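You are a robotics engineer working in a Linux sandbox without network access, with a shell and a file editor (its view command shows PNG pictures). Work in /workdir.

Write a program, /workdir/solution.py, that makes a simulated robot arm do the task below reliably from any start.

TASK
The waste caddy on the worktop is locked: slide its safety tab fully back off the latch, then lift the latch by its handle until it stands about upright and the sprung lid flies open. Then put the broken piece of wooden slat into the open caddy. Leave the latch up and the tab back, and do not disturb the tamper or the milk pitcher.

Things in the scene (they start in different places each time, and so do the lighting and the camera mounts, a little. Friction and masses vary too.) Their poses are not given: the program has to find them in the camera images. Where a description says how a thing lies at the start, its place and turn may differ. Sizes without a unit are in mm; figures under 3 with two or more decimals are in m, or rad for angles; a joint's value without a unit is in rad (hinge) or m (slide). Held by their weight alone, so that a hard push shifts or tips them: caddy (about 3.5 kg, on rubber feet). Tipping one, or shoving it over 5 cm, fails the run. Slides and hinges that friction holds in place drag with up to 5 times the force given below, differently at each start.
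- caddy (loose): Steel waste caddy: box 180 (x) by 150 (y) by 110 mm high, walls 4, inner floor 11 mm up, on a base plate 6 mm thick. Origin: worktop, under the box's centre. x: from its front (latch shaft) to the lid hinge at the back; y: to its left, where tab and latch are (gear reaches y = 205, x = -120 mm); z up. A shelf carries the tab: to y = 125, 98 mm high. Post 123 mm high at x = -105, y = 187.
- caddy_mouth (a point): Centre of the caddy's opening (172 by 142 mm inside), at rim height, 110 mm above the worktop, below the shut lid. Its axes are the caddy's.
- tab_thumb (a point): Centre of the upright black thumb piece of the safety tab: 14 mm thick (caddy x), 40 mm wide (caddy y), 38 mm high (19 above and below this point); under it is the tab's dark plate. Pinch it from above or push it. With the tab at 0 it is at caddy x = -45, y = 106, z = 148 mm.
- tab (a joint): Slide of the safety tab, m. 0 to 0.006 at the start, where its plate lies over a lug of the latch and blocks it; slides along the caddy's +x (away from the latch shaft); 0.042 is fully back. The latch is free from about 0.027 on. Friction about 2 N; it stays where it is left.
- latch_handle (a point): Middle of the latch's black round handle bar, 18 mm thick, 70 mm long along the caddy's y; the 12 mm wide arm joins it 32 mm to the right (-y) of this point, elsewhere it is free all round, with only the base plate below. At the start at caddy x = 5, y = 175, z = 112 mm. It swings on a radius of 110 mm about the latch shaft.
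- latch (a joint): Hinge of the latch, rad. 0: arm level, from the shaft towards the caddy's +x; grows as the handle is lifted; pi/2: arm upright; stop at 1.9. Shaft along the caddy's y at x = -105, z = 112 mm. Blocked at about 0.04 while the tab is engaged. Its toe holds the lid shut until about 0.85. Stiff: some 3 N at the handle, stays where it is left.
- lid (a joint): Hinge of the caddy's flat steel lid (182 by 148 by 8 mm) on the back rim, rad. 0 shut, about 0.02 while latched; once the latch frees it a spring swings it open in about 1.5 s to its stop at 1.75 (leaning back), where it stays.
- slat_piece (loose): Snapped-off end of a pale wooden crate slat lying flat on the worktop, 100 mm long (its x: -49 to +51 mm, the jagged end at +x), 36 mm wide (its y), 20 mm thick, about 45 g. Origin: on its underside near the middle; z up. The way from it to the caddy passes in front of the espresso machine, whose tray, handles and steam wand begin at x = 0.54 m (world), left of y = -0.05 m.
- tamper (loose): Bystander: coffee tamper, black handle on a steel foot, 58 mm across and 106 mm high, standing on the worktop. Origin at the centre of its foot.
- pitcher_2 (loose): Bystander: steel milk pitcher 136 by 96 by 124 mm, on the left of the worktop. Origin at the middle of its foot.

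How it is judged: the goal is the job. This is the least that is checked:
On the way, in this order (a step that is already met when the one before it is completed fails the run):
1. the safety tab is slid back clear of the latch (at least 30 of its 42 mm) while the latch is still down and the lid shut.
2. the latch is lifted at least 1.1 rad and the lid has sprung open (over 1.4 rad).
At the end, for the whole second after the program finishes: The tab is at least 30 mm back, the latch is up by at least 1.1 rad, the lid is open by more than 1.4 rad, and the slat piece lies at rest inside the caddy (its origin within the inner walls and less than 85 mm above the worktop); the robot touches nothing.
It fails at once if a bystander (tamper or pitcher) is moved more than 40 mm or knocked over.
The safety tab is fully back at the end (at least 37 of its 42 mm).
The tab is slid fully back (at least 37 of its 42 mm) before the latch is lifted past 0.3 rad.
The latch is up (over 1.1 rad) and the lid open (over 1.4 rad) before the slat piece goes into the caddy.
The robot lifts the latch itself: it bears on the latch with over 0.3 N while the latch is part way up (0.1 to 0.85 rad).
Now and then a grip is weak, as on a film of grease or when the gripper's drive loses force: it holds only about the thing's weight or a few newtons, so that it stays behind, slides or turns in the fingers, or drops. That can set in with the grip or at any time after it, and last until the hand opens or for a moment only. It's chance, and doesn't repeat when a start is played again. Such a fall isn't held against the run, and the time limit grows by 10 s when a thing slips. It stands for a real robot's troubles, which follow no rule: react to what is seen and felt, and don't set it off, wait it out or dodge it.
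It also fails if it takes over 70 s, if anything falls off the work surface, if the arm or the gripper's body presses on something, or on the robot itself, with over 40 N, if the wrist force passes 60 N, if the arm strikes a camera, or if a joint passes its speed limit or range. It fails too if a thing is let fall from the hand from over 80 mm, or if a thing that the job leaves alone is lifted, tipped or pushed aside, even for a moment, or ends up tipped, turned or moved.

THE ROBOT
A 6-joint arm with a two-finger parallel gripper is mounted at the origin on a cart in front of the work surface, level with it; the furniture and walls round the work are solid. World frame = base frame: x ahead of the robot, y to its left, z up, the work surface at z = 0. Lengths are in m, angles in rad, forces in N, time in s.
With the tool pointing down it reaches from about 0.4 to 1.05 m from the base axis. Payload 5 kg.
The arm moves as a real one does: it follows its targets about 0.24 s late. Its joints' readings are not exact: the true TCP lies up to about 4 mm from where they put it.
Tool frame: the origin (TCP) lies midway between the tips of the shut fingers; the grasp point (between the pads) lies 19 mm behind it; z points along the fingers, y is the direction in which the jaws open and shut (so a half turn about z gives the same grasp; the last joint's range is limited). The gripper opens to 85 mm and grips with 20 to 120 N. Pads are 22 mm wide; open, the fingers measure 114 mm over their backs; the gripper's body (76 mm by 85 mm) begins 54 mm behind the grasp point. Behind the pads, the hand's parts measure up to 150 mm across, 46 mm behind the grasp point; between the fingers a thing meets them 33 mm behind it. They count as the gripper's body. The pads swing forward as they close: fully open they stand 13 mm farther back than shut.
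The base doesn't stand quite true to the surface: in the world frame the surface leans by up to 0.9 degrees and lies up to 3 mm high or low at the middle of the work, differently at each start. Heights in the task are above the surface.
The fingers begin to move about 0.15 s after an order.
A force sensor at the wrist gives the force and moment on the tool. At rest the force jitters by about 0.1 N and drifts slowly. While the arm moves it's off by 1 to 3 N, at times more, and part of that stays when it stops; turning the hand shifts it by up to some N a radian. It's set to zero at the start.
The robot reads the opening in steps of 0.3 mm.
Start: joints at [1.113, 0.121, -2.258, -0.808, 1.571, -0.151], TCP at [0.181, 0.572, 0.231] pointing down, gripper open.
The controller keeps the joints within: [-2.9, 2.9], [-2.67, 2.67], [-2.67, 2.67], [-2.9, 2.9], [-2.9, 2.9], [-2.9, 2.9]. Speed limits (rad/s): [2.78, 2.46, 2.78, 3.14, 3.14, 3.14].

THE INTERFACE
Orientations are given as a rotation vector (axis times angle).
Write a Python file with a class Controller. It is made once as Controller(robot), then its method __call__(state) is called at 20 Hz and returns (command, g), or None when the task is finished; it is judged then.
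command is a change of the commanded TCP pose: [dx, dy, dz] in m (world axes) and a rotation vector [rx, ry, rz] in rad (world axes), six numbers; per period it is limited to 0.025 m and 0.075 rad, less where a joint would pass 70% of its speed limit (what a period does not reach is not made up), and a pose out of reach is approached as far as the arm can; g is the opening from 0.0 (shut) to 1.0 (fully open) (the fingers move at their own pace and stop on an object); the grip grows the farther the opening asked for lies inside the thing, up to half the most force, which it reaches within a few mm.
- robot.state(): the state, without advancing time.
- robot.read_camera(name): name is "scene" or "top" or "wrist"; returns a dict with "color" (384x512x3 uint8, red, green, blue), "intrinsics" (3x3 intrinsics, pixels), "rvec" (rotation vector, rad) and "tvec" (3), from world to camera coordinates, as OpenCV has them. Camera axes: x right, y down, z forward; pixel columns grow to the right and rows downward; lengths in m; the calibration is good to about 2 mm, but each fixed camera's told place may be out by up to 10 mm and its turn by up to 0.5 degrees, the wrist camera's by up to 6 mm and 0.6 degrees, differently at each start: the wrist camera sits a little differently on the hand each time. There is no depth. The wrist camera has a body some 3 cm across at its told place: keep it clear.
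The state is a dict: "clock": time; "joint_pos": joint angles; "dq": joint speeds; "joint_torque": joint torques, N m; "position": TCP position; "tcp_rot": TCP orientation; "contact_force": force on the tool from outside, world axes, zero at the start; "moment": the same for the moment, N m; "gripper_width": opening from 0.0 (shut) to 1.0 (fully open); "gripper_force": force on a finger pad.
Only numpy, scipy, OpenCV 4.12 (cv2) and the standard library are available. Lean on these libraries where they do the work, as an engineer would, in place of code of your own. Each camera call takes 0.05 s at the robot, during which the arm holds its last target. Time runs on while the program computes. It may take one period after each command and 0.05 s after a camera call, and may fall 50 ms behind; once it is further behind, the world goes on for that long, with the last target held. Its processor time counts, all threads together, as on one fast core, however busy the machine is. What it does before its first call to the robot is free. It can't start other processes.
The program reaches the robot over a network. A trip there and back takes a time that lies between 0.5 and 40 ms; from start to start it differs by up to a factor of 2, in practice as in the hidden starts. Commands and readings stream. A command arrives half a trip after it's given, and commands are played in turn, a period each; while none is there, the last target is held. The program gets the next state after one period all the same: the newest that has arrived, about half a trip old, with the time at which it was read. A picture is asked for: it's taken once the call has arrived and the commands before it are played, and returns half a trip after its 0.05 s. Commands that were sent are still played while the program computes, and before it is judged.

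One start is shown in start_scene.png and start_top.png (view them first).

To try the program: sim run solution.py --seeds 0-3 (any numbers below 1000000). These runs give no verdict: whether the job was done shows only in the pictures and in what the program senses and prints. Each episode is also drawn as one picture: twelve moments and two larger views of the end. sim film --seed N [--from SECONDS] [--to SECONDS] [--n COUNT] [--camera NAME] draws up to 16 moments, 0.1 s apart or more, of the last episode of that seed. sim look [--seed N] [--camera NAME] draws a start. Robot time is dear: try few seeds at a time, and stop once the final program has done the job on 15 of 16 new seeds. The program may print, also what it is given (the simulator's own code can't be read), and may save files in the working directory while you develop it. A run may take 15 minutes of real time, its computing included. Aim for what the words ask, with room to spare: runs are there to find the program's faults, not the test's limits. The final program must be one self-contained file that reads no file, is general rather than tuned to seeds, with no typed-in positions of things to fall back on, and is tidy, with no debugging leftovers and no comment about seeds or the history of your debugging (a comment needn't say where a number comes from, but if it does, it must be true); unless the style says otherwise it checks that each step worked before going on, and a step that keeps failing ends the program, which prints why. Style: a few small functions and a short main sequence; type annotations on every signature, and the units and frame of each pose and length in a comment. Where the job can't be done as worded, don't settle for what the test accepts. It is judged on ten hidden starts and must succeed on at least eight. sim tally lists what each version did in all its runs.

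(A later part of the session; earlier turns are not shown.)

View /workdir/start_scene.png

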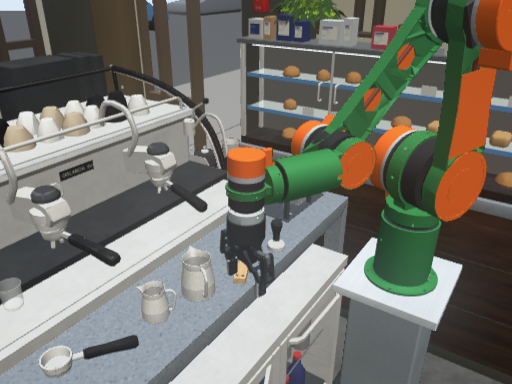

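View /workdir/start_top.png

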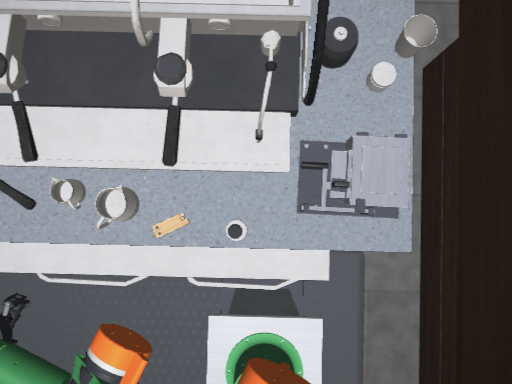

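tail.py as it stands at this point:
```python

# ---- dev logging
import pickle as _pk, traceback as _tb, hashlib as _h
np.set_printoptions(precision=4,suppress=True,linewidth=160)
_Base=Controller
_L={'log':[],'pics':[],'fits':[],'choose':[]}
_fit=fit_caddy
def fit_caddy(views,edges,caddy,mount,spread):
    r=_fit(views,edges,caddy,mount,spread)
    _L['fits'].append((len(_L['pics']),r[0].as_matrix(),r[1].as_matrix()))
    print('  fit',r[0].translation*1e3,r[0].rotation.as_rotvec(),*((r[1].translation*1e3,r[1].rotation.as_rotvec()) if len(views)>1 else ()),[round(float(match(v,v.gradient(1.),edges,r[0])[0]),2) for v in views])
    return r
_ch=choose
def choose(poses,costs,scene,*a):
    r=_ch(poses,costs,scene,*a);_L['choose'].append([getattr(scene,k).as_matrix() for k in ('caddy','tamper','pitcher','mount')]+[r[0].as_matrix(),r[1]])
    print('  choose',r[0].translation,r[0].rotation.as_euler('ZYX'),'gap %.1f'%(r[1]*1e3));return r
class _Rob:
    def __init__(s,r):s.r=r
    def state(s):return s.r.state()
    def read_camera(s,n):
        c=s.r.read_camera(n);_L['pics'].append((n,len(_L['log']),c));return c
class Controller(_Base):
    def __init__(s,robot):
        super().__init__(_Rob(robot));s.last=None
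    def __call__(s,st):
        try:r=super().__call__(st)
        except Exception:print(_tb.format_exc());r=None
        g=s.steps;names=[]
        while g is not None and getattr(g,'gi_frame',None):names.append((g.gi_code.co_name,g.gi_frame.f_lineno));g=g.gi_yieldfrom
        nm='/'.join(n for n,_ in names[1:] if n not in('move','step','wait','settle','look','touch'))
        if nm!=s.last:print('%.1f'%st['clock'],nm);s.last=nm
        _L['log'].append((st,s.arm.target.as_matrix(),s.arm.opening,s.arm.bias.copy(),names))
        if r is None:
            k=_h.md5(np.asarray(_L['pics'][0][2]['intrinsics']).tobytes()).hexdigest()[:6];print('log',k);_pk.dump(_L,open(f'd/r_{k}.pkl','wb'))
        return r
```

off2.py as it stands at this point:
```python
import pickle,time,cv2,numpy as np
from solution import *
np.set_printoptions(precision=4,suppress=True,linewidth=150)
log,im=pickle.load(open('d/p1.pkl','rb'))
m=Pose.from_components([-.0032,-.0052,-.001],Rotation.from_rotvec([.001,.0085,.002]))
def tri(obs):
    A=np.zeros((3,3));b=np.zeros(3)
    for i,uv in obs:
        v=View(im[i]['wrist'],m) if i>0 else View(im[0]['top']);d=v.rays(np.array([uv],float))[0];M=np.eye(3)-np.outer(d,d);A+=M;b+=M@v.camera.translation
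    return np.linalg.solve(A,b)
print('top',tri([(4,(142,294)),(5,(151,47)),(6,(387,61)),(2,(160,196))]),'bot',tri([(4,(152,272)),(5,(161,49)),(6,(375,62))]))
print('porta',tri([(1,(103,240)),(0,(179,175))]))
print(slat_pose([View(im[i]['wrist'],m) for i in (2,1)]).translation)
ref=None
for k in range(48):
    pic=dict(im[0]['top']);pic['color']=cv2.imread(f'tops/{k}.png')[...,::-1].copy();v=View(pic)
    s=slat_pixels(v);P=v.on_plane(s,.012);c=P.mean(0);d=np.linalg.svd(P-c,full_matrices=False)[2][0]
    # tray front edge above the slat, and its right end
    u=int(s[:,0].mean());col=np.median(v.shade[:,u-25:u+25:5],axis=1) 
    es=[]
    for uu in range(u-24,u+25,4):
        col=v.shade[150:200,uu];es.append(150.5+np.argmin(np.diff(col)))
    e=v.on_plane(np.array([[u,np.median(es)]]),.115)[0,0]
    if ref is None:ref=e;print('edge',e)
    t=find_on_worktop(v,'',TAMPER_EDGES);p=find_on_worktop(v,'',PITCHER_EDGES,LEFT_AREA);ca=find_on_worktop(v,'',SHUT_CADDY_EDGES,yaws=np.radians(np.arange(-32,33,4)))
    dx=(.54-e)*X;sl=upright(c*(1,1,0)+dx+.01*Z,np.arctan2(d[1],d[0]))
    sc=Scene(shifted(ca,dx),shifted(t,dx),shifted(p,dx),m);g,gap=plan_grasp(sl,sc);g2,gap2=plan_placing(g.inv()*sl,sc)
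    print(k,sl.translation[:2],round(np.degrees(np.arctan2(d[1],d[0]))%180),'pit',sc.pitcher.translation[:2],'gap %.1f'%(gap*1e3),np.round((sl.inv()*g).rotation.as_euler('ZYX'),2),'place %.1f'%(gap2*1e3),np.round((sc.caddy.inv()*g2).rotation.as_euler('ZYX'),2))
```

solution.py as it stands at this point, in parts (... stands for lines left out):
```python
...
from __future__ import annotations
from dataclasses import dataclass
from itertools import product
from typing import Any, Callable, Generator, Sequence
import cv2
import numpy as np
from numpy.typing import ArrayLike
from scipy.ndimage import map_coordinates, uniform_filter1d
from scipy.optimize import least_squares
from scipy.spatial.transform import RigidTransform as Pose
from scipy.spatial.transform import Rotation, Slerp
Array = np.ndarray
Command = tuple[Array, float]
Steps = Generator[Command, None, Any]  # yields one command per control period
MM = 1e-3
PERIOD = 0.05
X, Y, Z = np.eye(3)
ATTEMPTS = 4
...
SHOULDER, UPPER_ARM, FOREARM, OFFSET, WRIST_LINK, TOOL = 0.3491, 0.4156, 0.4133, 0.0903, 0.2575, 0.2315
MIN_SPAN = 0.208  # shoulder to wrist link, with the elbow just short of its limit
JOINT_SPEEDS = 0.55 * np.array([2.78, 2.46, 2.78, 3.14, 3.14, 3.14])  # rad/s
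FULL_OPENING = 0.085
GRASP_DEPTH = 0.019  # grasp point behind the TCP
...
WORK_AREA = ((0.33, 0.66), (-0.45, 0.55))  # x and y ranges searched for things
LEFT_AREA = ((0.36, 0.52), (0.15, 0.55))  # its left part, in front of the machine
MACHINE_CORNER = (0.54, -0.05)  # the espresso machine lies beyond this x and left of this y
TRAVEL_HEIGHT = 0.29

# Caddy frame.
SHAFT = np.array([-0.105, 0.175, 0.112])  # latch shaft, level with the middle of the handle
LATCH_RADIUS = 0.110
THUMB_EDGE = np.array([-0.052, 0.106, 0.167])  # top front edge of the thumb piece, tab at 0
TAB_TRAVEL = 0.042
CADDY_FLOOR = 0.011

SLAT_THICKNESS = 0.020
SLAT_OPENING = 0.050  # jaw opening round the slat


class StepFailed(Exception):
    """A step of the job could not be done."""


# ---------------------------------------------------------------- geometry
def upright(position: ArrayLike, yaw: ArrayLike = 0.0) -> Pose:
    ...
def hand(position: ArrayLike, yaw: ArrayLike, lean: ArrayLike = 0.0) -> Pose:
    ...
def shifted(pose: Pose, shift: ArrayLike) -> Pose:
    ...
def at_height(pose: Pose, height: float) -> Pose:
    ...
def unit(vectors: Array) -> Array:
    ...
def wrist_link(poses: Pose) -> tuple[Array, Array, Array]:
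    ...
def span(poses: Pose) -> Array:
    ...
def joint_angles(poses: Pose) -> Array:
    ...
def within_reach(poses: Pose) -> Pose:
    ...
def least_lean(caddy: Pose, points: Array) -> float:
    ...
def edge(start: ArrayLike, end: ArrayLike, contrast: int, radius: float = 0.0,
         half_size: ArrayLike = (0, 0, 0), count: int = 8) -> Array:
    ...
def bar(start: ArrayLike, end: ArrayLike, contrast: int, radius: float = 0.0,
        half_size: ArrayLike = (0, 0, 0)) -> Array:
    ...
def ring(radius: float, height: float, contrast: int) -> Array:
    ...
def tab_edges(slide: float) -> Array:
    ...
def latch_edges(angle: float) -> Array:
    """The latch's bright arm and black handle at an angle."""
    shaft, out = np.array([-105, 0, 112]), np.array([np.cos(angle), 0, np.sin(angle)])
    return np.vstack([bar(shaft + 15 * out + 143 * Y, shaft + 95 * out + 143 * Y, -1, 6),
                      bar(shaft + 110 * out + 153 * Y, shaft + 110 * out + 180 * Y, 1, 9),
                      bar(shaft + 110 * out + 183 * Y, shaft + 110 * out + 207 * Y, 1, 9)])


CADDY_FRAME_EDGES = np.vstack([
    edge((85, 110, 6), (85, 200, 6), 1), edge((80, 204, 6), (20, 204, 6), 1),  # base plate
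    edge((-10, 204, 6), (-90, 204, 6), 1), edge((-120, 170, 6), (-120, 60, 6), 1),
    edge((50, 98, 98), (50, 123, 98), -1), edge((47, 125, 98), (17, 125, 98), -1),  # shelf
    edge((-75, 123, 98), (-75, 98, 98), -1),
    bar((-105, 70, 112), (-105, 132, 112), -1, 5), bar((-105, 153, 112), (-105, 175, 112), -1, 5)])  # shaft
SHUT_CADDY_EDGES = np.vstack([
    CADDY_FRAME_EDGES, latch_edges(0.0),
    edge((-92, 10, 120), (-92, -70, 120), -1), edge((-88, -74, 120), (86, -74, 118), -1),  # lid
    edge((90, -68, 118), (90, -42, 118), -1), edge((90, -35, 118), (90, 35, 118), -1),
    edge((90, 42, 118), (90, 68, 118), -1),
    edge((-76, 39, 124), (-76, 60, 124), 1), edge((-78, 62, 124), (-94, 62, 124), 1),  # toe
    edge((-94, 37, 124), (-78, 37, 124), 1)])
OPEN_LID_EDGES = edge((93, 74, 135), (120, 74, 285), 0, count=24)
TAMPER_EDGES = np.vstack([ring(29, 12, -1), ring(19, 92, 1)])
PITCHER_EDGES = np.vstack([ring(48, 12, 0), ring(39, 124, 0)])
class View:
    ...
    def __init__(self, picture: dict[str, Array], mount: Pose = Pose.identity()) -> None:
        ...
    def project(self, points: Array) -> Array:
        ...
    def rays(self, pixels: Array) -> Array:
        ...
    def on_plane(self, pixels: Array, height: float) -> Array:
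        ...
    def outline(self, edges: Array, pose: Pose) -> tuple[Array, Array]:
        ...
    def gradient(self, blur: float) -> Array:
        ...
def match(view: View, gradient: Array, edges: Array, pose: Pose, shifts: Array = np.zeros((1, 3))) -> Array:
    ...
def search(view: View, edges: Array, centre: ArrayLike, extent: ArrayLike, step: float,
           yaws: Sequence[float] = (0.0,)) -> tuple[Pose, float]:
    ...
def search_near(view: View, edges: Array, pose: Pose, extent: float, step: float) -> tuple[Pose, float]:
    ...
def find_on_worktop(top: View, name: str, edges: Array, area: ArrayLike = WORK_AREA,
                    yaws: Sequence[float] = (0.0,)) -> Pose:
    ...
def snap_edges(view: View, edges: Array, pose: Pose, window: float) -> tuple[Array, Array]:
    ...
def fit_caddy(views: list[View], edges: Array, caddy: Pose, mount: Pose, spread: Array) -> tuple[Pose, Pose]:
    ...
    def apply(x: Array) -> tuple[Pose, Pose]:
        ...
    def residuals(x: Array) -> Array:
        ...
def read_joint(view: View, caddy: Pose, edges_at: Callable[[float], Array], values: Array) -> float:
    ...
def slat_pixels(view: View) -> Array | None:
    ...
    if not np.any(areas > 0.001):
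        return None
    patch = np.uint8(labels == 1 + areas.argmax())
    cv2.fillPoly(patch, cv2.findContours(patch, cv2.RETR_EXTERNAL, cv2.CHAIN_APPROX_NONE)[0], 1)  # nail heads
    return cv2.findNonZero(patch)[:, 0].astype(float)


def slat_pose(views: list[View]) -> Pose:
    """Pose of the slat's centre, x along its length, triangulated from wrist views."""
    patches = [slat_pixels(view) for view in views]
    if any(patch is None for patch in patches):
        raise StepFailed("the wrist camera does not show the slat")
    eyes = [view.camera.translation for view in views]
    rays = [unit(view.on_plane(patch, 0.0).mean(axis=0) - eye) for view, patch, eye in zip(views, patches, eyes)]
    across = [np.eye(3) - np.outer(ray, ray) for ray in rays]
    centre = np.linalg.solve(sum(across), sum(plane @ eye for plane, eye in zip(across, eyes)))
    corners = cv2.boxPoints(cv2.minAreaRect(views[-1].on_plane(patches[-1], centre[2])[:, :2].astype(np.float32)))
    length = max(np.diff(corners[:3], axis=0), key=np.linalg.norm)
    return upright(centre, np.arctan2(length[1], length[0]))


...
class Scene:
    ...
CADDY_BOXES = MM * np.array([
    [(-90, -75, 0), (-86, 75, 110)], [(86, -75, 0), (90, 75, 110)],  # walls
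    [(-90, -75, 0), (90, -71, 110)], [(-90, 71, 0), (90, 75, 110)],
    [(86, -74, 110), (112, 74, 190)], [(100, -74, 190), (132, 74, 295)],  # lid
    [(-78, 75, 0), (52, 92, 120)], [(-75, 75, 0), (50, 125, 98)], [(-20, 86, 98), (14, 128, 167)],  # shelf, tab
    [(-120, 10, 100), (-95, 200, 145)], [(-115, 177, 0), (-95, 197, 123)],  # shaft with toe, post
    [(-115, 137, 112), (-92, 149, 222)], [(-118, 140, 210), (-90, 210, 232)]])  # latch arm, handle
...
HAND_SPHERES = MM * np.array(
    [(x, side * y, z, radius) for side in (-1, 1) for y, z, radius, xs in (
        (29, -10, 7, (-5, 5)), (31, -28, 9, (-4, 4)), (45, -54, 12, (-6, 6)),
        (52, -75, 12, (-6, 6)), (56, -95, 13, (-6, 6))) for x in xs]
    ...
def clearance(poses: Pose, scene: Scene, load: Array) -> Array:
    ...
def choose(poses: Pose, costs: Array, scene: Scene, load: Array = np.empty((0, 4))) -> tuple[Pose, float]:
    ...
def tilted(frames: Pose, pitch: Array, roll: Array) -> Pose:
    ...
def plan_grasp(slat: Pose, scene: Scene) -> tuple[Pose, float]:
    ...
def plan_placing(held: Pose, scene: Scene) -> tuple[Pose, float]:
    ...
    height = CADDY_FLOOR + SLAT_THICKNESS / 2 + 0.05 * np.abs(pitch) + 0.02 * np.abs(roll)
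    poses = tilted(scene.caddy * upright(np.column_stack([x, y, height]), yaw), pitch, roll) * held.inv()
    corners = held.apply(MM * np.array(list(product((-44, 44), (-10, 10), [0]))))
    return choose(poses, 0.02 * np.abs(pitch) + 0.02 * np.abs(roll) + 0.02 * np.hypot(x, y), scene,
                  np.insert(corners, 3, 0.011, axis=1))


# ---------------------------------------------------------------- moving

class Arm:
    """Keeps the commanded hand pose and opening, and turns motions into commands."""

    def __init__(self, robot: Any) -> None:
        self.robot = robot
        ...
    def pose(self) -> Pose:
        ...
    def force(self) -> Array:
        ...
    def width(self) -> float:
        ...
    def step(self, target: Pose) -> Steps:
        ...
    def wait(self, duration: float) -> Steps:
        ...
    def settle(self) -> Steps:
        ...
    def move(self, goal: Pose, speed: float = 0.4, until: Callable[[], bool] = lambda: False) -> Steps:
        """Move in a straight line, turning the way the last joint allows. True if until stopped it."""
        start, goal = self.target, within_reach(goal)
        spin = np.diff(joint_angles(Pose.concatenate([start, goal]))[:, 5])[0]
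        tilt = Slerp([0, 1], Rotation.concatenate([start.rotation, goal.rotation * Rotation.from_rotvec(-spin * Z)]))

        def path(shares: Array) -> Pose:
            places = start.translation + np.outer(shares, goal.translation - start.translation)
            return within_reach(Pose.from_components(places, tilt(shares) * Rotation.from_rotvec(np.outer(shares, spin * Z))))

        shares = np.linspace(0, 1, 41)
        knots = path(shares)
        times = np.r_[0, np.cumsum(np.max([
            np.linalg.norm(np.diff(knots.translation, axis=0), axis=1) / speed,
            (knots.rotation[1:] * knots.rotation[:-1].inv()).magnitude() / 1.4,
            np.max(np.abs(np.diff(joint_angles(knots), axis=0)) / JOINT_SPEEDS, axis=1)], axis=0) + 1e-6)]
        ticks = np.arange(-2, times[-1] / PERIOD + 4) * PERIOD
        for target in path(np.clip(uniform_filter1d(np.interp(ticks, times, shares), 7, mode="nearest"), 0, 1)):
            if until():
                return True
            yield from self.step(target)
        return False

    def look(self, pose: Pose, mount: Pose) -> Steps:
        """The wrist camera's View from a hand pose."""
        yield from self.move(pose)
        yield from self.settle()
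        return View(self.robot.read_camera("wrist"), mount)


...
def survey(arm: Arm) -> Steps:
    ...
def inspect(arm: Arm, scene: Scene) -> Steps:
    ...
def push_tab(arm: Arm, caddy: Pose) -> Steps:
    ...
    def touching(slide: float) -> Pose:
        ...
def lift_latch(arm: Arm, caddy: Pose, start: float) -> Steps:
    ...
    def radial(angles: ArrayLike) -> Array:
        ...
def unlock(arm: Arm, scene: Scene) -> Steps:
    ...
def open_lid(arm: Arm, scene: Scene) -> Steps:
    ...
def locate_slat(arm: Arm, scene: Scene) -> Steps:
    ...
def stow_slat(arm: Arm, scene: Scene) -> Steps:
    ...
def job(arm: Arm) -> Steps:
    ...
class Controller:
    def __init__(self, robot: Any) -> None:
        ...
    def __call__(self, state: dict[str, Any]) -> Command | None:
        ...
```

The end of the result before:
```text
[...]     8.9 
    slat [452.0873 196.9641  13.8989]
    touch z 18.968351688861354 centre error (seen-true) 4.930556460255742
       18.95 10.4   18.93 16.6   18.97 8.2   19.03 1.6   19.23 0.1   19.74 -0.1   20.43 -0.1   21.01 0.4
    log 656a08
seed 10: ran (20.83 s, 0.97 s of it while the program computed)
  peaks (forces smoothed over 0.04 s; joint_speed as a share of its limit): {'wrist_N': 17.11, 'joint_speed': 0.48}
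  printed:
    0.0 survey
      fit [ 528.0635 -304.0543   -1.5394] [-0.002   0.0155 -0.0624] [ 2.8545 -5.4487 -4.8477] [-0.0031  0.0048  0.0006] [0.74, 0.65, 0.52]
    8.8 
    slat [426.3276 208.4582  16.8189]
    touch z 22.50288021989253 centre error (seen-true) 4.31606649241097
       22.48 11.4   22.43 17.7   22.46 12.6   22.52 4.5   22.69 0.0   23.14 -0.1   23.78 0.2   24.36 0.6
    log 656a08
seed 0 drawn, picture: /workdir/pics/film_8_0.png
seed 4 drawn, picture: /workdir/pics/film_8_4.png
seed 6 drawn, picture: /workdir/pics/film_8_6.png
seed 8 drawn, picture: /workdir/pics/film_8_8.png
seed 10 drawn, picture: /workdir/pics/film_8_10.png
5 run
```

```bash
cd /workdir; cat > off3.py <<'E'
import pickle,glob,os,cv2,numpy as np
from solution import *
out=[]
for f in sorted(glob.glob('d/r_*.pkl'),key=os.path.getmtime)[-5:]:
    L=pickle.load(open(f,'rb'));m=Pose.from_matrix(L['fits'][0][2]);row=[]
    for n,i,c in L['pics'][-2:]:
        v=View(c,m);p=slat_pixels(v);u,w=p.mean(0).astype(int);M=np.zeros((384,512),'u1');M[p[:,1].astype(int),p[:,0].astype(int)]=1
        I=cv2.resize(cv2.getRectSubPix(c['color'][...,::-1].copy(),(120,120),(u-.5,w-.5)),None,fx=3,fy=3,interpolation=cv2.INTER_NEAREST)
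        Mm=cv2.resize(cv2.getRectSubPix(M,(120,120),(u-.5,w-.5)),None,fx=3,fy=3,interpolation=cv2.INTER_NEAREST)
        cv2.drawContours(I,cv2.findContours(Mm,0,1)[0],-1,(255,0,0),1);row.append(I)
    out.append(np.vstack(row))
cv2.imwrite('m.png',np.hstack(out))
E
python3 off3.py
cat > fit1.py <<'E'
import pickle,glob,os,cv2,numpy as np
from solution import *
np.set_printoptions(precision=2,suppress=True,linewidth=170)
res=[]
for f in sorted(glob.glob('d/r_*.pkl'),key=os.path.getmtime)[-5:]:
    L=pickle.load(open(f,'rb'));n,C,m=L['fits'][0];C=Pose.from_matrix(C);m=Pose.from_matrix(m);r=[]
    for _,i,c in L['pics'][n-3:n]:
        v=View(c,m);px,nn=snap_edges(v,SHUT_CADDY_EDGES,C,3);d=np.vecdot(px-v.project(v.outline(SHUT_CADDY_EDGES,C)[0]),nn);d[np.abs(nn).sum(1)==0]=np.nan
        r.append(np.nanmedian(d.reshape(-1,8),axis=1))
    res.append(r)
res=np.array(res)
for k in range(res.shape[2]):print(np.round(SHUT_CADDY_EDGES[8*k,:3]*1e3),np.round(SHUT_CADDY_EDGES[8*k+7,:3]*1e3),np.nanmean(res[:,:,k],0),np.nanstd(res[:,:,k],0))
E
python3 fit1.py 2>/dev/null
```

View /workdir/m.png

```text
[ 85. 110.   6.] [ 85. 200.   6.] [0.4 0.8 1.1] [0. 0. 0.]
[ 80. 204.   6.] [ 20. 204.   6.] [ 0.2 -0.2 -0.2] [0. 0. 0.]
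[-10. 204.   6.] [-90. 204.   6.] [-0.1 -0.3  nan] [ 0.  0. nan]
[-120.  170.    6.] [-120.   60.    6.] [ 0.2 -0.2  0.2] [0. 0. 0.]
[50. 98. 98.] [ 50. 123.  98.] [-0.2  0.   0.3] [0. 0. 0.]
[ 47. 125.  98.] [ 17. 125.  98.] [ 0.6 -0.4 -0.2] [0. 0. 0.]
[-75. 123.  98.] [-75.  98.  98.] [-0.1 -0.3 -0.7] [0. 0. 0.]
[-105.   70.  112.] [-105.  132.  112.] [-2.4 -2.3 -2.6] [0. 0. 0.]
[-105.  132.  112.] [-105.   70.  112.] [0.2 0.1 0.7] [0. 0. 0.]
[-105.  153.  112.] [-105.  175.  112.] [-2.6 -0.5 -1.2] [0. 0. 0.]
[-105.  175.  112.] [-105.  153.  112.] [0.6 0.3 1. ] [0. 0. 0.]
[-90. 143. 112.] [-10. 143. 112.] [-0.4 -2.4  0.7] [0. 0. 0.]
[-10. 143. 112.] [-90. 143. 112.] [-0.7  1.   0.4] [0. 0. 0.]
[  5. 153. 112.] [  5. 180. 112.] [-0.2 -0.2 -0.8] [0. 0. 0.]
[  5. 180. 112.] [  5. 153. 112.] [-0.2 -0.6 -0.5] [0. 0. 0.]
[  5. 183. 112.] [  5. 207. 112.] [-0.2 -0.3 -1. ] [0. 0. 0.]
[  5. 207. 112.] [  5. 183. 112.] [-0.2 -0.5 -0.4] [0. 0. 0.]
[-92.  10. 120.] [-92. -70. 120.] [-0.8 -1.8 -2.5] [0. 0. 0.]
[-88. -74. 120.] [ 86. -74. 118.] [0.2 nan nan] [ 0. nan nan]
[ 90. -68. 118.] [ 90. -42. 118.] [ 0.  -0.2  0.2] [0. 0. 0.]
[ 90. -35. 118.] [ 90.  35. 118.] [-0.6 -0.9 -0.3] [0. 0. 0.]
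[ 90.  42. 118.] [ 90.  68. 118.] [-0.2 -0.2  0. ] [0. 0. 0.]
[-76.  39. 124.] [-76.  60. 124.] [0.8 1.  1.2] [0. 0. 0.]
[-78.  62. 124.] [-94.  62. 124.] [0.  0.4 0.3] [0. 0. 0.]
[-94.  37. 124.] [-78.  37. 124.] [1.4 0.  0.1] [0. 0. 0.]
```

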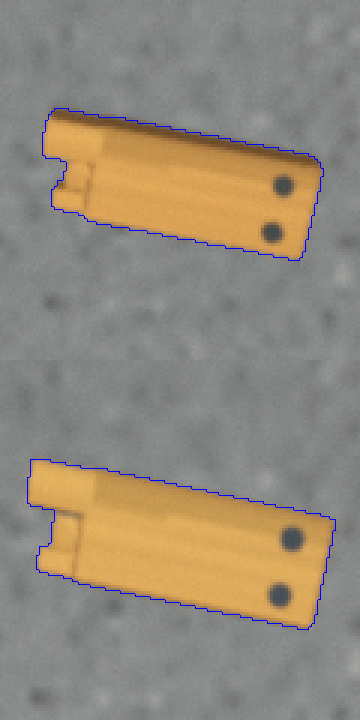

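```bash
cd /workdir; sed -i "s/\['intrinsics'\]).tobytes/['tvec']).tobytes/" tail.py; python3 - <<'E'
s=open('solution.py').read()
s=s.replace('''SLAT_THICKNESS = 0.020
SLAT_OPENING = 0.050  # jaw opening round the slat
''','''CADDY_INSIDE = np.array([0.086, 0.071, 0.075])  # x, y and z limits for the slat's centre

SLAT_SIZE = np.array([0.096, 0.036, 0.020])  # the jagged end averaged out
GRASP_OPENING, RAKE_OPENING, RELEASE_OPENING = 0.050, 0.068, 0.044
MIN_GAP = 0.004  # least planned gap between the robot and anything it must not touch
''').replace("CADDY_FLOOR = 0.011\n\n","CADDY_FLOOR = 0.011\n")
a=s.index('def slat_pose');b=s.index('# ---------------------------------------------------------------- moving')
s=s[:a]+'''def slat_pose(views: list[View], patches: list[Array]) -> Pose:
    """Pose of the slat's centre, x along its length, from its pixels in two wrist views."""
    outline = views[-1].on_plane(patches[-1], SLAT_SIZE[2])
    corners = cv2.boxPoints(cv2.minAreaRect(outline[:, :2].astype(np.float32)))
    length = max(np.diff(corners[:3], axis=0), key=np.linalg.norm)
    yaw = np.arctan2(length[1], length[0])
    box = np.array(list(product((-0.5, 0.5), repeat=3))) * SLAT_SIZE

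    def misses(centre_mm: Array) -> Array:
        corners = upright(centre_mm * MM, yaw).apply(box)
        hulls = [cv2.moments(cv2.convexHull(view.project(corners).astype(np.float32))) for view in views]
        return np.concatenate([np.array([hull["m10"], hull["m01"]]) / hull["m00"] - patch.mean(axis=0)
                               for hull, patch in zip(hulls, patches)])

    start = outline.mean(axis=0) / MM
    change = least_squares(lambda x: misses(start + 100 * (x - 1)), np.ones(3), diff_step=0.005).x
    return upright((start + 100 * (change - 1)) * MM, yaw)


# ---------------------------------------------------------------- keeping clear

@dataclass
class Scene:
    """World poses of the things, and the wrist camera's true pose in its told frame."""
    caddy: Pose
    tamper: Pose
    pitcher: Pose
    mount: Pose


# The open caddy as boxes (low and high corner; mm, caddy frame).
CADDY_BOXES = MM * np.array([
    [(-90, -75, 0), (-86, 75, 110)], [(86, -75, 0), (90, 75, 110)],  # walls
    [(-90, -75, 0), (90, -71, 110)], [(-90, 71, 0), (90, 75, 110)],
    [(86, -74, 110), (112, 74, 190)], [(100, -74, 190), (132, 74, 295)],  # lid
    [(-78, 75, 0), (52, 92, 120)], [(-75, 75, 0), (50, 125, 98)], [(-20, 86, 98), (14, 128, 167)],  # shelf, tab
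    [(-120, 10, 100), (-98, 200, 145)], [(-115, 177, 0), (-95, 197, 123)],  # shaft with toe, post
    [(-115, 137, 112), (-92, 149, 222)], [(-118, 140, 210), (-90, 210, 232)]])  # latch arm, handle


def pad_setback(opening: float) -> float:
    """How far behind the TCP the fingertips stand at an opening."""
    return 0.013 * (opening / FULL_OPENING) ** 2.7


def hand_spheres(opening: float) -> Array:
    """Fingers, body and camera as spheres (rows of x, y, z, radius; tool frame)."""
    pad, back = opening / 2 / MM, pad_setback(opening) / MM
    finger = ((pad + 4, 7, 7), (pad + 6, 28, 9), (pad + 21, 52, 12), (pad / 2 + 39, 76, 12), (56, 96, 13))
    return MM * np.array([(x, side * y, -back - z, radius) for y, z, radius in finger for x in (-5, 5) for side in (-1, 1)]
                         + [(0, 0, z, 44) for z in range(-105, -270, -30)] + [(78, 0, -144, 24)])


def clearance(poses: Pose, spheres: Array, scene: Scene) -> Array:
    """Least gap, per hand pose, between the scene and the spheres (tool frame) or the wrist link."""
    inner, outer, _ = wrist_link(poses)
    points = np.concatenate([[poses.apply(centre) for centre in spheres[:, :3]], np.linspace(outer, inner, 8)])
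    radii = np.r_[spheres[:, 3], [0.042] * 6, 0.06, 0.075][:, None]

    local = scene.caddy.inv().apply(points.reshape(-1, 3)).reshape(points.shape)
    gaps = [np.linalg.norm(local - np.clip(local, low, high), axis=-1) for low, high in CADDY_BOXES]
    gaps.append(np.linalg.norm(np.maximum(MACHINE_CORNER - points[..., :2], 0), axis=-1))
    gaps.append(np.where(radii > 0.02, points[..., 2], np.inf))  # only the fingers may come near the worktop
    for thing, radius, height in ((scene.tamper, 0.029, 0.025), (scene.tamper, 0.020, 0.106),
                                  (scene.pitcher, 0.048, 0.070), (scene.pitcher, 0.044, 0.124),
                                  (Pose.identity(), 0.085, SHOULDER)):  # upright cylinders; last, the robot's base
        beside = np.linalg.norm(points[..., :2] - thing.translation[:2], axis=-1) - radius
        gaps.append(np.hypot(np.maximum(beside, 0), np.maximum(points[..., 2] - height, 0)))
    return (np.min(gaps, axis=0) - radii).min(axis=0)


def choose(poses: Pose, costs: Array, spheres: Array, scene: Scene) -> tuple[Pose, float]:
    """Of hand poses reached from straight above, the best trade of gap and cost, and its gap."""
    def gaps_at(poses: Pose, rises: Sequence[float]) -> Array:
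        stages = [within_reach(shifted(poses, rise * Z)) for rise in rises]
        return np.min([np.where(np.abs(joint_angles(stage)[:, 5]) < 2.82, clearance(stage, spheres, scene), -1.0)
                       for stage in stages], axis=0)

    shortlist = np.argsort(costs - np.minimum(gaps_at(poses, [0.0]), 0.016))[:150]
    gaps = gaps_at(poses[shortlist], [0.0, 0.015, 0.03, 0.05, 0.07, 0.09, 0.12, 0.15, 0.2, 0.27])
    best = np.argmax(np.minimum(gaps, 0.016) - costs[shortlist])
    return poses[int(shortlist[best])], gaps[best]


def tilted(frames: Pose, pitch: Array, roll: Array) -> Pose:
    """Frames turned about their own y by pitch, then about their own x by roll."""
    return frames * Pose.from_rotation(Rotation.from_euler("YX", np.column_stack([pitch, roll])))


def plan_straddle(slat: Pose, scene: Scene, opening: float, skews: Sequence[float],
                  max_pitch: float) -> tuple[Pose, float]:
    """Hand pose with a fingertip low on either side of the slat, and its gap to the scene.

    skews are the angles by which the jaws may be out of square with the slat.
    """
    side, skew, slide, pitch, roll = np.array(list(product(
        (0, np.pi), skews, MM * np.arange(-24, 25, 12), np.linspace(-max_pitch, max_pitch, 7), (-0.15, 0, 0.15)))).T
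    poses = tilted(slat * hand(np.outer(slide, X), side + skew), pitch, roll)
    tips = product((-0.011, 0.011), (-opening / 2 - 0.007, opening / 2 + 0.007), [-pad_setback(opening) / 2])
    lowest = np.min([poses.apply(tip)[:, 2] for tip in tips], axis=0)
    poses = shifted(poses, np.outer(slat.translation[2] - SLAT_SIZE[2] / 2 + 3.5 * MM - lowest, Z))
    turn = np.abs(joint_angles(poses)[:, 5] - 1.5)
    costs = 0.2 * np.abs(slide) + 0.012 * np.abs(pitch) + 0.04 * np.abs(roll) + 0.01 * np.abs(skew) + 0.001 * turn
    return choose(poses, costs, hand_spheres(opening), scene)


def plan_placing(held: Pose, scene: Scene) -> tuple[Pose, float]:
    """Hand pose that lays the slat (held: its pose in the tool frame) on the caddy's floor, and its gap."""
    x, y, yaw, pitch, roll = np.array(list(product(
        MM * np.arange(-20, 21, 10), MM * np.arange(-20, 21, 10), np.arange(12) * np.pi / 6,
        (-0.3, -0.15, 0, 0.15, 0.3), (-0.15, 0, 0.15)))).T
    height = CADDY_FLOOR + SLAT_SIZE[2] / 2 + 0.048 * np.abs(pitch) + 0.018 * np.abs(roll)
    poses = tilted(scene.caddy * upright(np.column_stack([x, y, height]), yaw), pitch, roll) * held.inv()
    corners = held.apply(MM * np.array(list(product((-44, 44), (-10, 10), [0]))))
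    spheres = np.vstack([hand_spheres(RELEASE_OPENING), np.insert(corners, 3, 0.011, axis=1)])
    return choose(poses, 0.015 * np.abs(pitch) + 0.015 * np.abs(roll) + 0.02 * np.hypot(x, y), spheres, scene)


'''+s[b:]
s=s.replace("ticks = np.arange(-2, times[-1] / PERIOD + 4) * PERIOD","ticks = np.arange(-3, times[-1] / PERIOD + 5) * PERIOD").replace("shares), 7, mode","shares), 9, mode")
a=s.index('    def look(self');b=s.index('class Controller')
s=s[:a]+'''    def press(self, goal: Pose, speed: float, force: float) -> Steps:
        """Move towards goal until the force against the hand grows by force; then ease off. True if it did."""
        ahead = unit(goal.translation - self.target.translation)
        limit = force - self.force @ ahead
        touched = yield from self.move(goal, speed, until=lambda: -self.force @ ahead > limit)
        if touched:
            yield from self.step(shifted(self.target, (self.pose.translation - self.target.translation) * 1.5))
        return touched

    def travel(self, goal: Pose, until: Callable[[], bool] = lambda: False) -> Steps:
        """Go up to travelling height, across, and down to goal. True if until stopped it."""
        for pose in (at_height(self.target, max(TRAVEL_HEIGHT, self.target.translation[2])),
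                     at_height(goal, max(TRAVEL_HEIGHT, goal.translation[2])), goal):
            change = within_reach(pose).as_matrix() - self.target.as_matrix()
            if np.abs(change).max() > MM and (yield from self.move(pose, until=until)):
                return True
        return False

    def squeeze(self, force: float) -> None:
        """Adjust the opening, for one period, towards a force on the pads."""
        felt = self.state["gripper_force"]
        self.opening += MM * (0.007 * (felt - force) if felt > 1 else -0.3)
        self.opening = max(self.opening, self.width - 1.8 * MM, 0.0)

    def look(self, pose: Pose, mount: Pose) -> Steps:
        """The wrist camera's View from a hand pose in straight reach."""
        yield from self.move(pose)
        yield from self.settle()
        return View(self.robot.read_camera("wrist"), mount)


# ---------------------------------------------------------------- the job

def survey(arm: Arm) -> Steps:
    """Find the things from above, then measure caddy and camera mount from three sides.

    Returns the Scene and the slat's rough world position.
    """
    top = View(arm.robot.read_camera("top"))
    caddy = find_on_worktop(top, "caddy", SHUT_CADDY_EDGES, yaws=np.radians(np.arange(-32, 33, 4)))
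    tamper = find_on_worktop(top, "tamper", TAMPER_EDGES)
    pitcher = find_on_worktop(top, "pitcher", PITCHER_EDGES, LEFT_AREA)
    patch = slat_pixels(top)
    if patch is None:
        raise StepFailed("the top camera does not show the slat")

    yield from arm.move(at_height(arm.target, TRAVEL_HEIGHT))
    views = []
    for pose in (hand((-0.01, 0.10, TRAVEL_HEIGHT), np.pi / 2), hand((-0.01, 0.08, TRAVEL_HEIGHT), -np.pi / 2),
                 hand((0.0, 0.08, 0.25), -np.pi / 2, 0.35)):  # caddy frame
        views.append((yield from arm.look(caddy * pose, Pose.identity())))
    spread = np.array([0.02, 0.02, 0.005, 0.008, 0.008, 0.05, *[0.004] * 3, *[0.006] * 3])
    fitted, mount = fit_caddy(views, SHUT_CADDY_EDGES, caddy, Pose.identity(), spread)
    error = (fitted.translation - caddy.translation) * (1, 1, 0)  # of the top camera
    scene = Scene(fitted, shifted(tamper, error), shifted(pitcher, error), mount)
    return scene, top.on_plane(patch, 0.016).mean(axis=0) + error


def inspect(arm: Arm, scene: Scene) -> Steps:
    """Look at the caddy and update its pose. Returns the tab's slide, the latch's angle, and if the lid is open."""
    yield from arm.move(at_height(arm.target, 0.27))
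    view = yield from arm.look(scene.caddy * hand((-0.02, 0.14, 0.31), -np.pi / 2), scene.mount)
    spread = np.array([0.02, 0.02, 0.0005, 0.001, 0.001, 0.05, *[1e-6] * 6])
    scene.caddy, _ = fit_caddy([view], CADDY_FRAME_EDGES, scene.caddy, scene.mount, spread)
    tab = read_joint(view, scene.caddy, tab_edges, MM * np.arange(0, 45, 0.5))
    latch = read_joint(view, scene.caddy, latch_edges, np.arange(0, 1.9, 0.015))
    lid = match(view, view.gradient(1.5), OPEN_LID_EDGES, scene.caddy, np.outer(np.arange(-4, 5), MM * Y)).max()
    print(f"tab at {tab / MM:.1f} mm, latch at {latch:.2f} rad, lid match {lid:.2f}")
    return tab, latch, lid > 0.3


def push_tab(arm: Arm, caddy: Pose) -> Steps:
    """Straddle the thumb piece and push it to its stop with the inside of the near pad."""
    lean = least_lean(caddy, THUMB_EDGE + np.array([(0.005, 0, -0.025), (0.005, 0, 0.05)]))
    arm.opening = 0.045
    pad = Pose.from_translation((0, arm.opening / 2, -0.020))  # the pushing spot, tool frame

    def touching(slide: float) -> Pose:
        return caddy * hand(THUMB_EDGE + slide * X, -np.pi / 2, lean) * pad.inv()

    yield from arm.move(shifted(touching(-0.008), 0.045 * Z))
    yield from arm.move(touching(-0.008), 0.1)
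    yield from arm.settle()
    if not (yield from arm.press(touching(TAB_TRAVEL - 0.003), 0.03, 16)):
        yield from arm.press(touching(TAB_TRAVEL + 0.005), 0.002, 2.5)
    yield from arm.move(touching(TAB_TRAVEL - 0.010), 0.1)


def lift_latch(arm: Arm, caddy: Pose, start: float) -> Steps:
    """Pinch the handle lightly, so that it can roll on the pads, and swing it from angle start to upright."""
    ticks = np.arange(-4, (np.pi / 2 - start) / 0.018 + 6)
    angles = uniform_filter1d(np.clip(start + 0.018 * ticks, start, np.pi / 2), 9, mode="nearest")
    outwards = np.outer(np.cos(angles), X) + np.outer(np.sin(angles), Z)  # caddy frame
    handle = SHAFT + LATCH_RADIUS * outwards
    depths = 0.026 - HANDLE_RADIUS * (angles - start)  # of the bar behind the TCP, as it rolls towards the tips
    lean = least_lean(caddy, handle - (0.006, 0, GRASP_DEPTH))
    arc = caddy * hand(handle, -np.pi / 2, lean) * Pose.from_translation(np.outer(depths, Z))
    jaws = arc[0].rotation.apply(Y)

    arm.opening = 0.045
    yield from arm.move(arc[0] * Pose.from_translation(-0.06 * Z))
    yield from arm.move(arc[0], 0.1)
    arm.opening = 0.024
    yield from arm.settle()
    give = np.zeros(3)  # world shift by which the hand has yielded to the handle
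    for _ in range(50):
        if arm.state["gripper_force"] > 0.8 * HANDLE_GRIP:
            break
        arm.squeeze(HANDLE_GRIP)
        give += 0.02 * MM * (arm.force @ jaws) * jaws
        yield from arm.step(shifted(arc[0], give))
    for pose, outward in zip(arc, caddy.rotation.apply(outwards)):
        if arm.state["gripper_force"] < 0.5 or np.linalg.norm(arm.force) > 26:
            print("the handle slipped or the latch jammed")
            break
        arm.squeeze(HANDLE_GRIP)
        give += 0.012 * MM * (arm.force @ outward) * outward
        yield from arm.step(shifted(pose, give))
    yield from arm.wait(0.2)
    arm.opening = 0.045
    yield from arm.wait(0.4)
    yield from arm.move(arm.target * Pose.from_translation(-0.04 * Z))


def unlock(arm: Arm, scene: Scene) -> Steps:
    """Slide the tab fully back."""
    for _ in range(ATTEMPTS):
        yield from push_tab(arm, scene.caddy)
        tab, _, _ = yield from inspect(arm, scene)
        if tab > TAB_BACK:
            return
    raise StepFailed("the tab does not go fully back")


def open_lid(arm: Arm, scene: Scene) -> Steps:
    """Bring the latch upright, and see that the lid has sprung open."""
    latch = 0.0
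    for _ in range(ATTEMPTS):
        if latch < LATCH_UP:
            yield from lift_latch(arm, scene.caddy, latch)
        tab, latch, lid_open = yield from inspect(arm, scene)
        if tab < TAB_BACK:
            yield from unlock(arm, scene)
        if latch > LATCH_UP and lid_open:
            return
    raise StepFailed("the lid does not open" if latch > LATCH_UP else "the latch does not come upright")


def locate_slat(arm: Arm, scene: Scene, guess: Array) -> Steps:
    """The slat's pose from two wrist views; it is sought near guess (world), then all along the worktop."""
    def look_at(place: Array, ahead: float) -> Steps:
        pose = hand((np.clip(place[0], 0.43, max(0.46, scene.caddy.translation[0] * (place[1] < -0.1))),
                     place[1] + ahead, 0.27), -np.pi / 2)
        view = yield from arm.look(pose, scene.mount)
        return view, slat_pixels(view)

    yield from arm.move(at_height(arm.target, TRAVEL_HEIGHT))
    for place in (guess, scene.caddy.translation, scene.caddy.apply(0.25 * Y), scene.pitcher.translation - 0.15 * Y):
        view, patch = yield from look_at(place, -0.02)
        if patch is None:
            continue
        seen = view.on_plane(patch, SLAT_SIZE[2]).mean(axis=0)
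        if np.linalg.norm((seen - place)[:2]) > 0.03:
            view, patch = yield from look_at(seen, -0.02)
        other_view, other_patch = yield from look_at(seen, 0.08)
        if patch is not None and other_patch is not None:
            return slat_pose([view, other_view], [patch, other_patch])
    raise StepFailed("the slat is nowhere to be seen")


def straddle(arm: Arm, pose: Pose, opening: float) -> Steps:
    """Bring the open fingers down round the slat. False if they met something on the way."""
    arm.opening = opening
    yield from arm.travel(shifted(pose, 0.12 * Z))
    yield from arm.move(shifted(pose, 0.025 * Z), 0.15)
    yield from arm.settle()
    touched = yield from arm.press(pose, 0.025, 4)
    yield from arm.wait(0.2)
    return not touched


def rake_slat(arm: Arm, scene: Scene, slat: Pose) -> Steps:
    """Draw the slat sideways into the open with the inside of a finger, the hand leaning clear."""
    pose, gap = plan_straddle(slat, scene, RAKE_OPENING, (-0.55, -0.3, 0, 0.3, 0.55), 0.75)
    if gap < MIN_GAP:
        raise StepFailed("the slat lies where the hand cannot get at it")
    ends = shifted(pose, slat.rotation.apply([0.06 * Y, -0.06 * Y]))
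    end = ends[int(clearance(ends, hand_spheres(RAKE_OPENING), scene).argmax())]
    if (yield from straddle(arm, pose, RAKE_OPENING)):
        yield from arm.press(end, 0.05, 8)
        yield from arm.move(shifted(arm.target, 0.1 * (pose.translation - end.translation)))
    yield from arm.move(shifted(arm.target, 0.04 * Z), 0.1)


def carry_slat(arm: Arm, scene: Scene, slat: Pose, grasp: Pose) -> Steps:
    """Pick the slat up and lay it on the caddy's floor; break off if it slips from the fingers."""
    def lost() -> bool:
        return arm.width < 0.012

    place, gap = plan_placing(within_reach(grasp).inv() * slat, scene)
    if gap < MIN_GAP:
        raise StepFailed("the hand does not fit into the caddy with the slat")
    if not (yield from straddle(arm, grasp, GRASP_OPENING)):
        return
    arm.opening = 0.0
    yield from arm.wait(0.6)
    if ((yield from arm.move(shifted(grasp, 0.04 * Z), 0.15, until=lost))
            or (yield from arm.travel(shifted(place, 0.14 * Z), until=lost))
            or (yield from arm.move(shifted(place, 0.05 * Z), 0.12, until=lost))):
        print("the slat slipped from the fingers")
        arm.opening = RELEASE_OPENING
        return
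    for _ in range(14):  # a light grip lets the slat give way when it meets the floor
        arm.squeeze(10.0)
        yield from arm.wait(PERIOD)
    yield from arm.settle()
    if not (yield from arm.press(shifted(place, 0.004 * Z), 0.04, 3)):
        yield from arm.press(shifted(place, -0.005 * Z), 0.005, 1.5)
    arm.opening = RELEASE_OPENING
    yield from arm.wait(0.5)
    yield from arm.move(shifted(arm.target, 0.12 * Z), 0.15)


def stow_slat(arm: Arm, scene: Scene, guess: Array) -> Steps:
    """Get the slat into the caddy, looking for it anew after each try. guess is its rough world position."""
    slat = yield from locate_slat(arm, scene, guess)
    error = (slat.translation - guess) * (1, 1, 0)  # what is left of the top camera's error near the slat
    scene.tamper, scene.pitcher = shifted(scene.tamper, error), shifted(scene.pitcher, error)
    for _ in range(ATTEMPTS + 1):
        grasp, gap = plan_straddle(slat, scene, GRASP_OPENING, (0.0,), 0.45)
        if gap < MIN_GAP:
            yield from rake_slat(arm, scene, slat)
        else:
            yield from carry_slat(arm, scene, slat, grasp)
        slat = yield from locate_slat(arm, scene, arm.pose.translation)
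        if np.all(np.abs(scene.caddy.inv().apply(slat.translation)) < CADDY_INSIDE):
            return
    raise StepFailed("the slat keeps slipping or cannot be gripped")


def job(arm: Arm) -> Steps:
    scene, slat = yield from survey(arm)
    yield from unlock(arm, scene)
    yield from open_lid(arm, scene)
    yield from stow_slat(arm, scene, slat)
    print("done: tab back, latch up, lid open, slat in the caddy")


'''+s[b:]
s=s.replace("TAB_TRAVEL = 0.042\n","TAB_TRAVEL, TAB_BACK = 0.042, 0.0395  # the stop, and the least reading taken for fully back\n")
s=s.replace("LATCH_RADIUS = 0.110\n","LATCH_RADIUS, HANDLE_RADIUS = 0.110, 0.009\nLATCH_UP = 1.35  # least angle taken for about upright\nHANDLE_GRIP = 15.0\n")
s=s.replace("edge((-92, 10, 120), (-92, -70, 120), -1)","edge((-91, 10, 121), (-91, -70, 121), -1)").replace("edge((-76, 39, 124), (-76, 60, 124), 1)","edge((-75, 39, 124), (-75, 60, 124), 1)")
open('solution.py','w').write(s)
t=open('tail.py').read()
t=t.replace("def choose(poses,costs,scene,*a):\n    r=_ch(poses,costs,scene,*a)","def choose(poses,costs,sp,scene):\n    r=_ch(poses,costs,sp,scene)").replace("'look','touch')","'look','press','travel','look_at')")
t=t.replace("class _Rob:","_sp=slat_pose\ndef slat_pose(*a):\n    r=_sp(*a);print('  slat',r.translation*1e3,'%.2f'%r.rotation.as_rotvec()[2]);return r\nclass _Rob:")
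open('tail.py','w').write(t)
t=open('off2.py').read()
t=t.replace("print(slat_pose([View(im[i]['wrist'],m) for i in (2,1)]).translation)","V=[View(im[i]['wrist'],m) for i in (2,1)];print(slat_pose(V,[slat_pixels(v) for v in V]).translation)")
t=t.replace("dx=(.54-e)*X","dx=(.545-e)*X").replace("g,gap=plan_grasp(sl,sc);","t0=time.process_time();g,gap=plan_straddle(sl,sc,.05,(0.,),.45);")
t=t.replace("plan_placing(g.inv()*sl,sc)","plan_placing(within_reach(g).inv()*sl,sc);t0=time.process_time()-t0")
t+='''
    if gap<.008:
        g,gap=plan_straddle(sl,sc,RAKE_OPENING,(-.55,-.3,0,.3,.55),.75);print('     RAKE %.1f'%(gap*1e3),np.round((sl.inv()*g).rotation.as_euler('ZYX'),2),(sl.inv()*g).translation,wrist_link(g)[0],t0)
'''
open('off2.py','w').write(t)
E
OMP_NUM_THREADS=1 python3 off2.py
```

```text
top [ 0.546  -0.0523  0.1171] bot [ 0.549  -0.0523  0.0809]
porta [0.5593 0.2485 0.1688]
[0.4358 0.1165 0.0159]
edge 0.5540056109452955
0 [0.4331 0.1216] 156 pit [0.453 0.409] gap 37.1 [0.   0.   3.14] place 15.7 [-1.57  0.    3.14]
1 [0.4775 0.2962] 177 pit [0.4491 0.434 ] gap 18.5 [0.   0.   3.14] place 8.8 [ 1.05 -0.15 -2.99]
2 [0.4754 0.1725] 139 pit [0.446 0.415] gap 16.5 [ 3.14 -0.3   3.14] place 14.2 [ 2.09 -0.15  3.14]
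3 [0.4733 0.1739] 11 pit [0.45  0.411] gap 3.0 [ 3.14 -0.15  2.99] place 18.6 [-2.09  0.15  2.99]
     RAKE 28.9 [0.3  0.25 3.14] [ 0.      0.     -0.0072] [0.1744 0.1143 0.1671] 0.6077879359999994
4 [0.4592 0.191 ] 53 pit [0.4451 0.431 ] gap 20.2 [0.   0.   3.14] place 16.9 [-2.09  0.    3.14]
5 [0.3958 0.2199] 109 pit [0.4493 0.416 ] gap 23.4 [3.14 0.   3.14] place 12.7 [-2.09  0.15 -3.14]
6 [0.4211 0.2902] 15 pit [0.4571 0.423 ] gap 19.7 [3.14 0.   3.14] place 13.3 [ 1.05 -0.15  3.14]
7 [0.4791 0.0886] 17 pit [0.4452 0.449 ] gap 22.2 [0.   0.15 3.14] place 12.8 [-2.09  0.15 -3.14]
8 [0.4475 0.222 ] 115 pit [0.4465 0.426 ] gap 26.5 [3.14 0.   3.14] place 12.8 [-1.57  0.15  2.99]
9 [0.5096 0.2067] 102 pit [0.4559 0.401 ] gap -13.6 [0.   0.   3.14] place 8.8 [ 1.05 -0.15 -2.99]
     RAKE -13.6 [0.   0.   3.14] [ 0.      0.     -0.0101] [0.2584 0.1504 0.2314] 0.6400457540000009
10 [0.4251 0.2451] 169 pit [0.4491 0.436 ] gap 14.4 [3.14 0.   3.14] place 17.0 [-1.05  0.   -2.99]
11 [0.4928 0.1824] 88 pit [0.4539 0.42  ] gap -6.5 [ 3.14  0.   -2.99] place 16.9 [-1.05  0.   -2.99]
     RAKE 14.3 [-2.59 -0.75 -2.99] [0.     0.     0.0029] [0.1631 0.1859 0.1189] 0.6352821569999989
12 [0.5163 0.295 ] 78 pit [0.4579 0.425 ] gap -14.1 [3.14 0.3  3.14] place 14.2 [-1.05  0.15  3.14]
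     RAKE -15.1 [3.14 0.25 3.14] [ 0.      0.     -0.0072] [0.2591 0.1683 0.1969] 0.689001888
13 [0.4582 0.1473] 75 pit [0.4466 0.413 ] gap 16.3 [3.14 0.   3.14] place 13.1 [-2.09  0.   -3.14]
14 [0.4369 0.2446] 0 pit [0.4443 0.421 ] gap 22.8 [ 3.14 -0.15  3.14] place 12.3 [-2.07  0.15  3.  ]
15 [0.474  0.2214] 168 pit [0.4511 0.416 ] gap 22.0 [0.   0.   3.14] place 17.0 [-1.05  0.   -2.99]
16 [0.4397 0.1897] 85 pit [0.4529 0.408 ] gap 31.0 [3.14 0.   3.14] place 17.0 [-1.05  0.   -2.99]
17 [0.4363 0.2493] 20 pit [0.4477 0.421 ] gap 25.1 [ 3.14 -0.15  3.14] place 15.3 [-1.05  0.15  3.14]
18 [0.4879 0.2783] 2 pit [0.4517 0.403 ] gap 13.8 [0.   0.15 3.14] place 12.8 [-1.05  0.15  3.14]
19 [0.4244 0.2543] 155 pit [0.4493 0.419 ] gap 21.1 [3.14 0.   3.14] place 16.9 [-1.05  0.    3.14]
20 [0.4794 0.0814] 10 pit [0.4482 0.436 ] gap -24.0 [3.14 0.   3.14] place 14.8 [-2.09  0.15 -3.14]
     RAKE 14.7 [-0.55  0.25  3.14] [ 0.      0.     -0.0072] [0.1756 0.0953 0.1682] 0.6544356769999986
21 [0.4443 0.2756] 77 pit [0.4577 0.431 ] gap 27.0 [3.14 0.   3.14] place 15.8 [-2.09  0.   -3.14]
22 [0.4396 0.1765] 85 pit [0.4573 0.412 ] gap 22.5 [3.14 0.   3.14] place 10.4 [-1.57  0.15  2.99]
23 [ 0.5607 -0.4101] 173 pit [0.4706 0.439 ] gap 14.4 [0.   0.   3.14] place 16.9 [-1.05  0.    3.14]
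24 [0.4865 0.2366] 15 pit [0.4547 0.41  ] gap 16.7 [ 3.14 -0.45  3.14] place 13.8 [ 1.51 -0.15 -3.  ]
25 [0.3891 0.2779] 95 pit [0.4557 0.433 ] gap 62.9 [0.   0.   3.14] place 14.8 [-1.57  0.15  2.99]
26 [0.4214 0.2291] 166 pit [0.4519 0.423 ] gap 19.1 [3.14 0.   3.14] place 8.8 [-2.09  0.15  2.99]
27 [0.4354 0.2269] 164 pit [0.4575 0.432 ] gap 23.1 [ 3.14 -0.15  3.14] place 13.0 [ 1.05 -0.15  3.14]
28 [0.4713 0.2968] 173 pit [0.4477 0.443 ] gap 24.7 [0.   0.   3.14] place 16.9 [-2.09  0.    3.14]
29 [0.4792 0.1987] 70 pit [0.4517 0.415 ] gap 13.4 [ 3.14  0.15 -2.99] place 14.5 [-2.09  0.15 -2.99]
30 [0.4752 0.264 ] 166 pit [0.4555 0.411 ] gap 20.8 [0.   0.   3.14] place 13.7 [-1.57  0.15  2.99]
31 [0.4052 0.222 ] 89 pit [0.4545 0.428 ] gap 40.9 [-3.14  0.    3.14] place 14.7 [-1.57  0.15  2.99]
32 [0.4159 0.2682] 60 pit [0.4529 0.431 ] gap 59.9 [0.   0.   3.14] place 17.0 [-1.05  0.   -2.99]
33 [0.4913 0.1352] 114 pit [0.4516 0.402 ] gap 16.7 [-0.   -0.45 -2.99] place 17.7 [ 2.09 -0.15 -2.99]
34 [0.4779 0.2302] 8 pit [0.4473 0.421 ] gap 17.4 [ 3.14 -0.45  3.14] place 14.5 [ 2.03 -0.29 -2.99]
35 [0.4235 0.2496] 33 pit [0.4527 0.427 ] gap 27.2 [3.14 0.   3.14] place 9.6 [-1.57  0.15  2.99]
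36 [0.4369 0.3097] 161 pit [0.4507 0.405 ] gap 12.7 [ 0.   -0.15  2.99] place 18.0 [-1.57  0.15  2.99]
37 [0.5063 0.1933] 104 pit [0.4565 0.415 ] gap -13.0 [0.   0.   3.14] place 14.8 [-1.57  0.15  2.99]
     RAKE 9.9 [ 0.55 -0.75  3.14] [-0.024   0.     -0.0016] [0.1718 0.203  0.116 ] 0.6264431879999961
38 [0.4763 0.2721] 171 pit [0.4511 0.414 ] gap 19.7 [0.   0.   3.14] place 10.3 [-1.57  0.15  2.99]
39 [0.4054 0.1634] 90 pit [0.4498 0.404 ] gap 34.9 [0.   0.   3.14] place 14.2 [-1.57  0.14  2.96]
40 [0.4587 0.2252] 10 pit [0.4567 0.405 ] gap 14.4 [ 3.14 -0.15  3.14] place 18.6 [-1.05  0.15  3.14]
41 [0.4829 0.1598] 158 pit [0.4534 0.422 ] gap 27.6 [0.   0.15 3.14] place 10.8 [-2.07  0.15 -2.99]
42 [0.4673 0.1689] 116 pit [0.4598 0.428 ] gap 19.8 [ 3.14 -0.3   3.14] place 14.9 [ 1.  0. -3.]
43 [0.4212 0.257 ] 7 pit [0.4495 0.416 ] gap 17.4 [3.14 0.   3.14] place 8.8 [-2.09  0.15  2.99]
44 [0.401  0.2939] 33 pit [0.4517 0.407 ] gap 27.2 [-3.14 -0.15 -3.14] place 6.5 [ 1.57 -0.3   3.14]
45 [0.411  0.1918] 137 pit [0.4487 0.425 ] gap 35.9 [3.14 0.   3.14] place 11.3 [-1.57  0.15  2.99]
46 [0.3995 0.2907] 166 pit [0.4491 0.409 ] gap 15.3 [3.14 0.   3.14] place 11.4 [-1.57  0.15  2.99]
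47 [0.4658 0.2832] 176 pit [0.4481 0.41  ] gap 15.5 [0.   0.   3.14] place 17.0 [-1.05  0.   -2.99]
```

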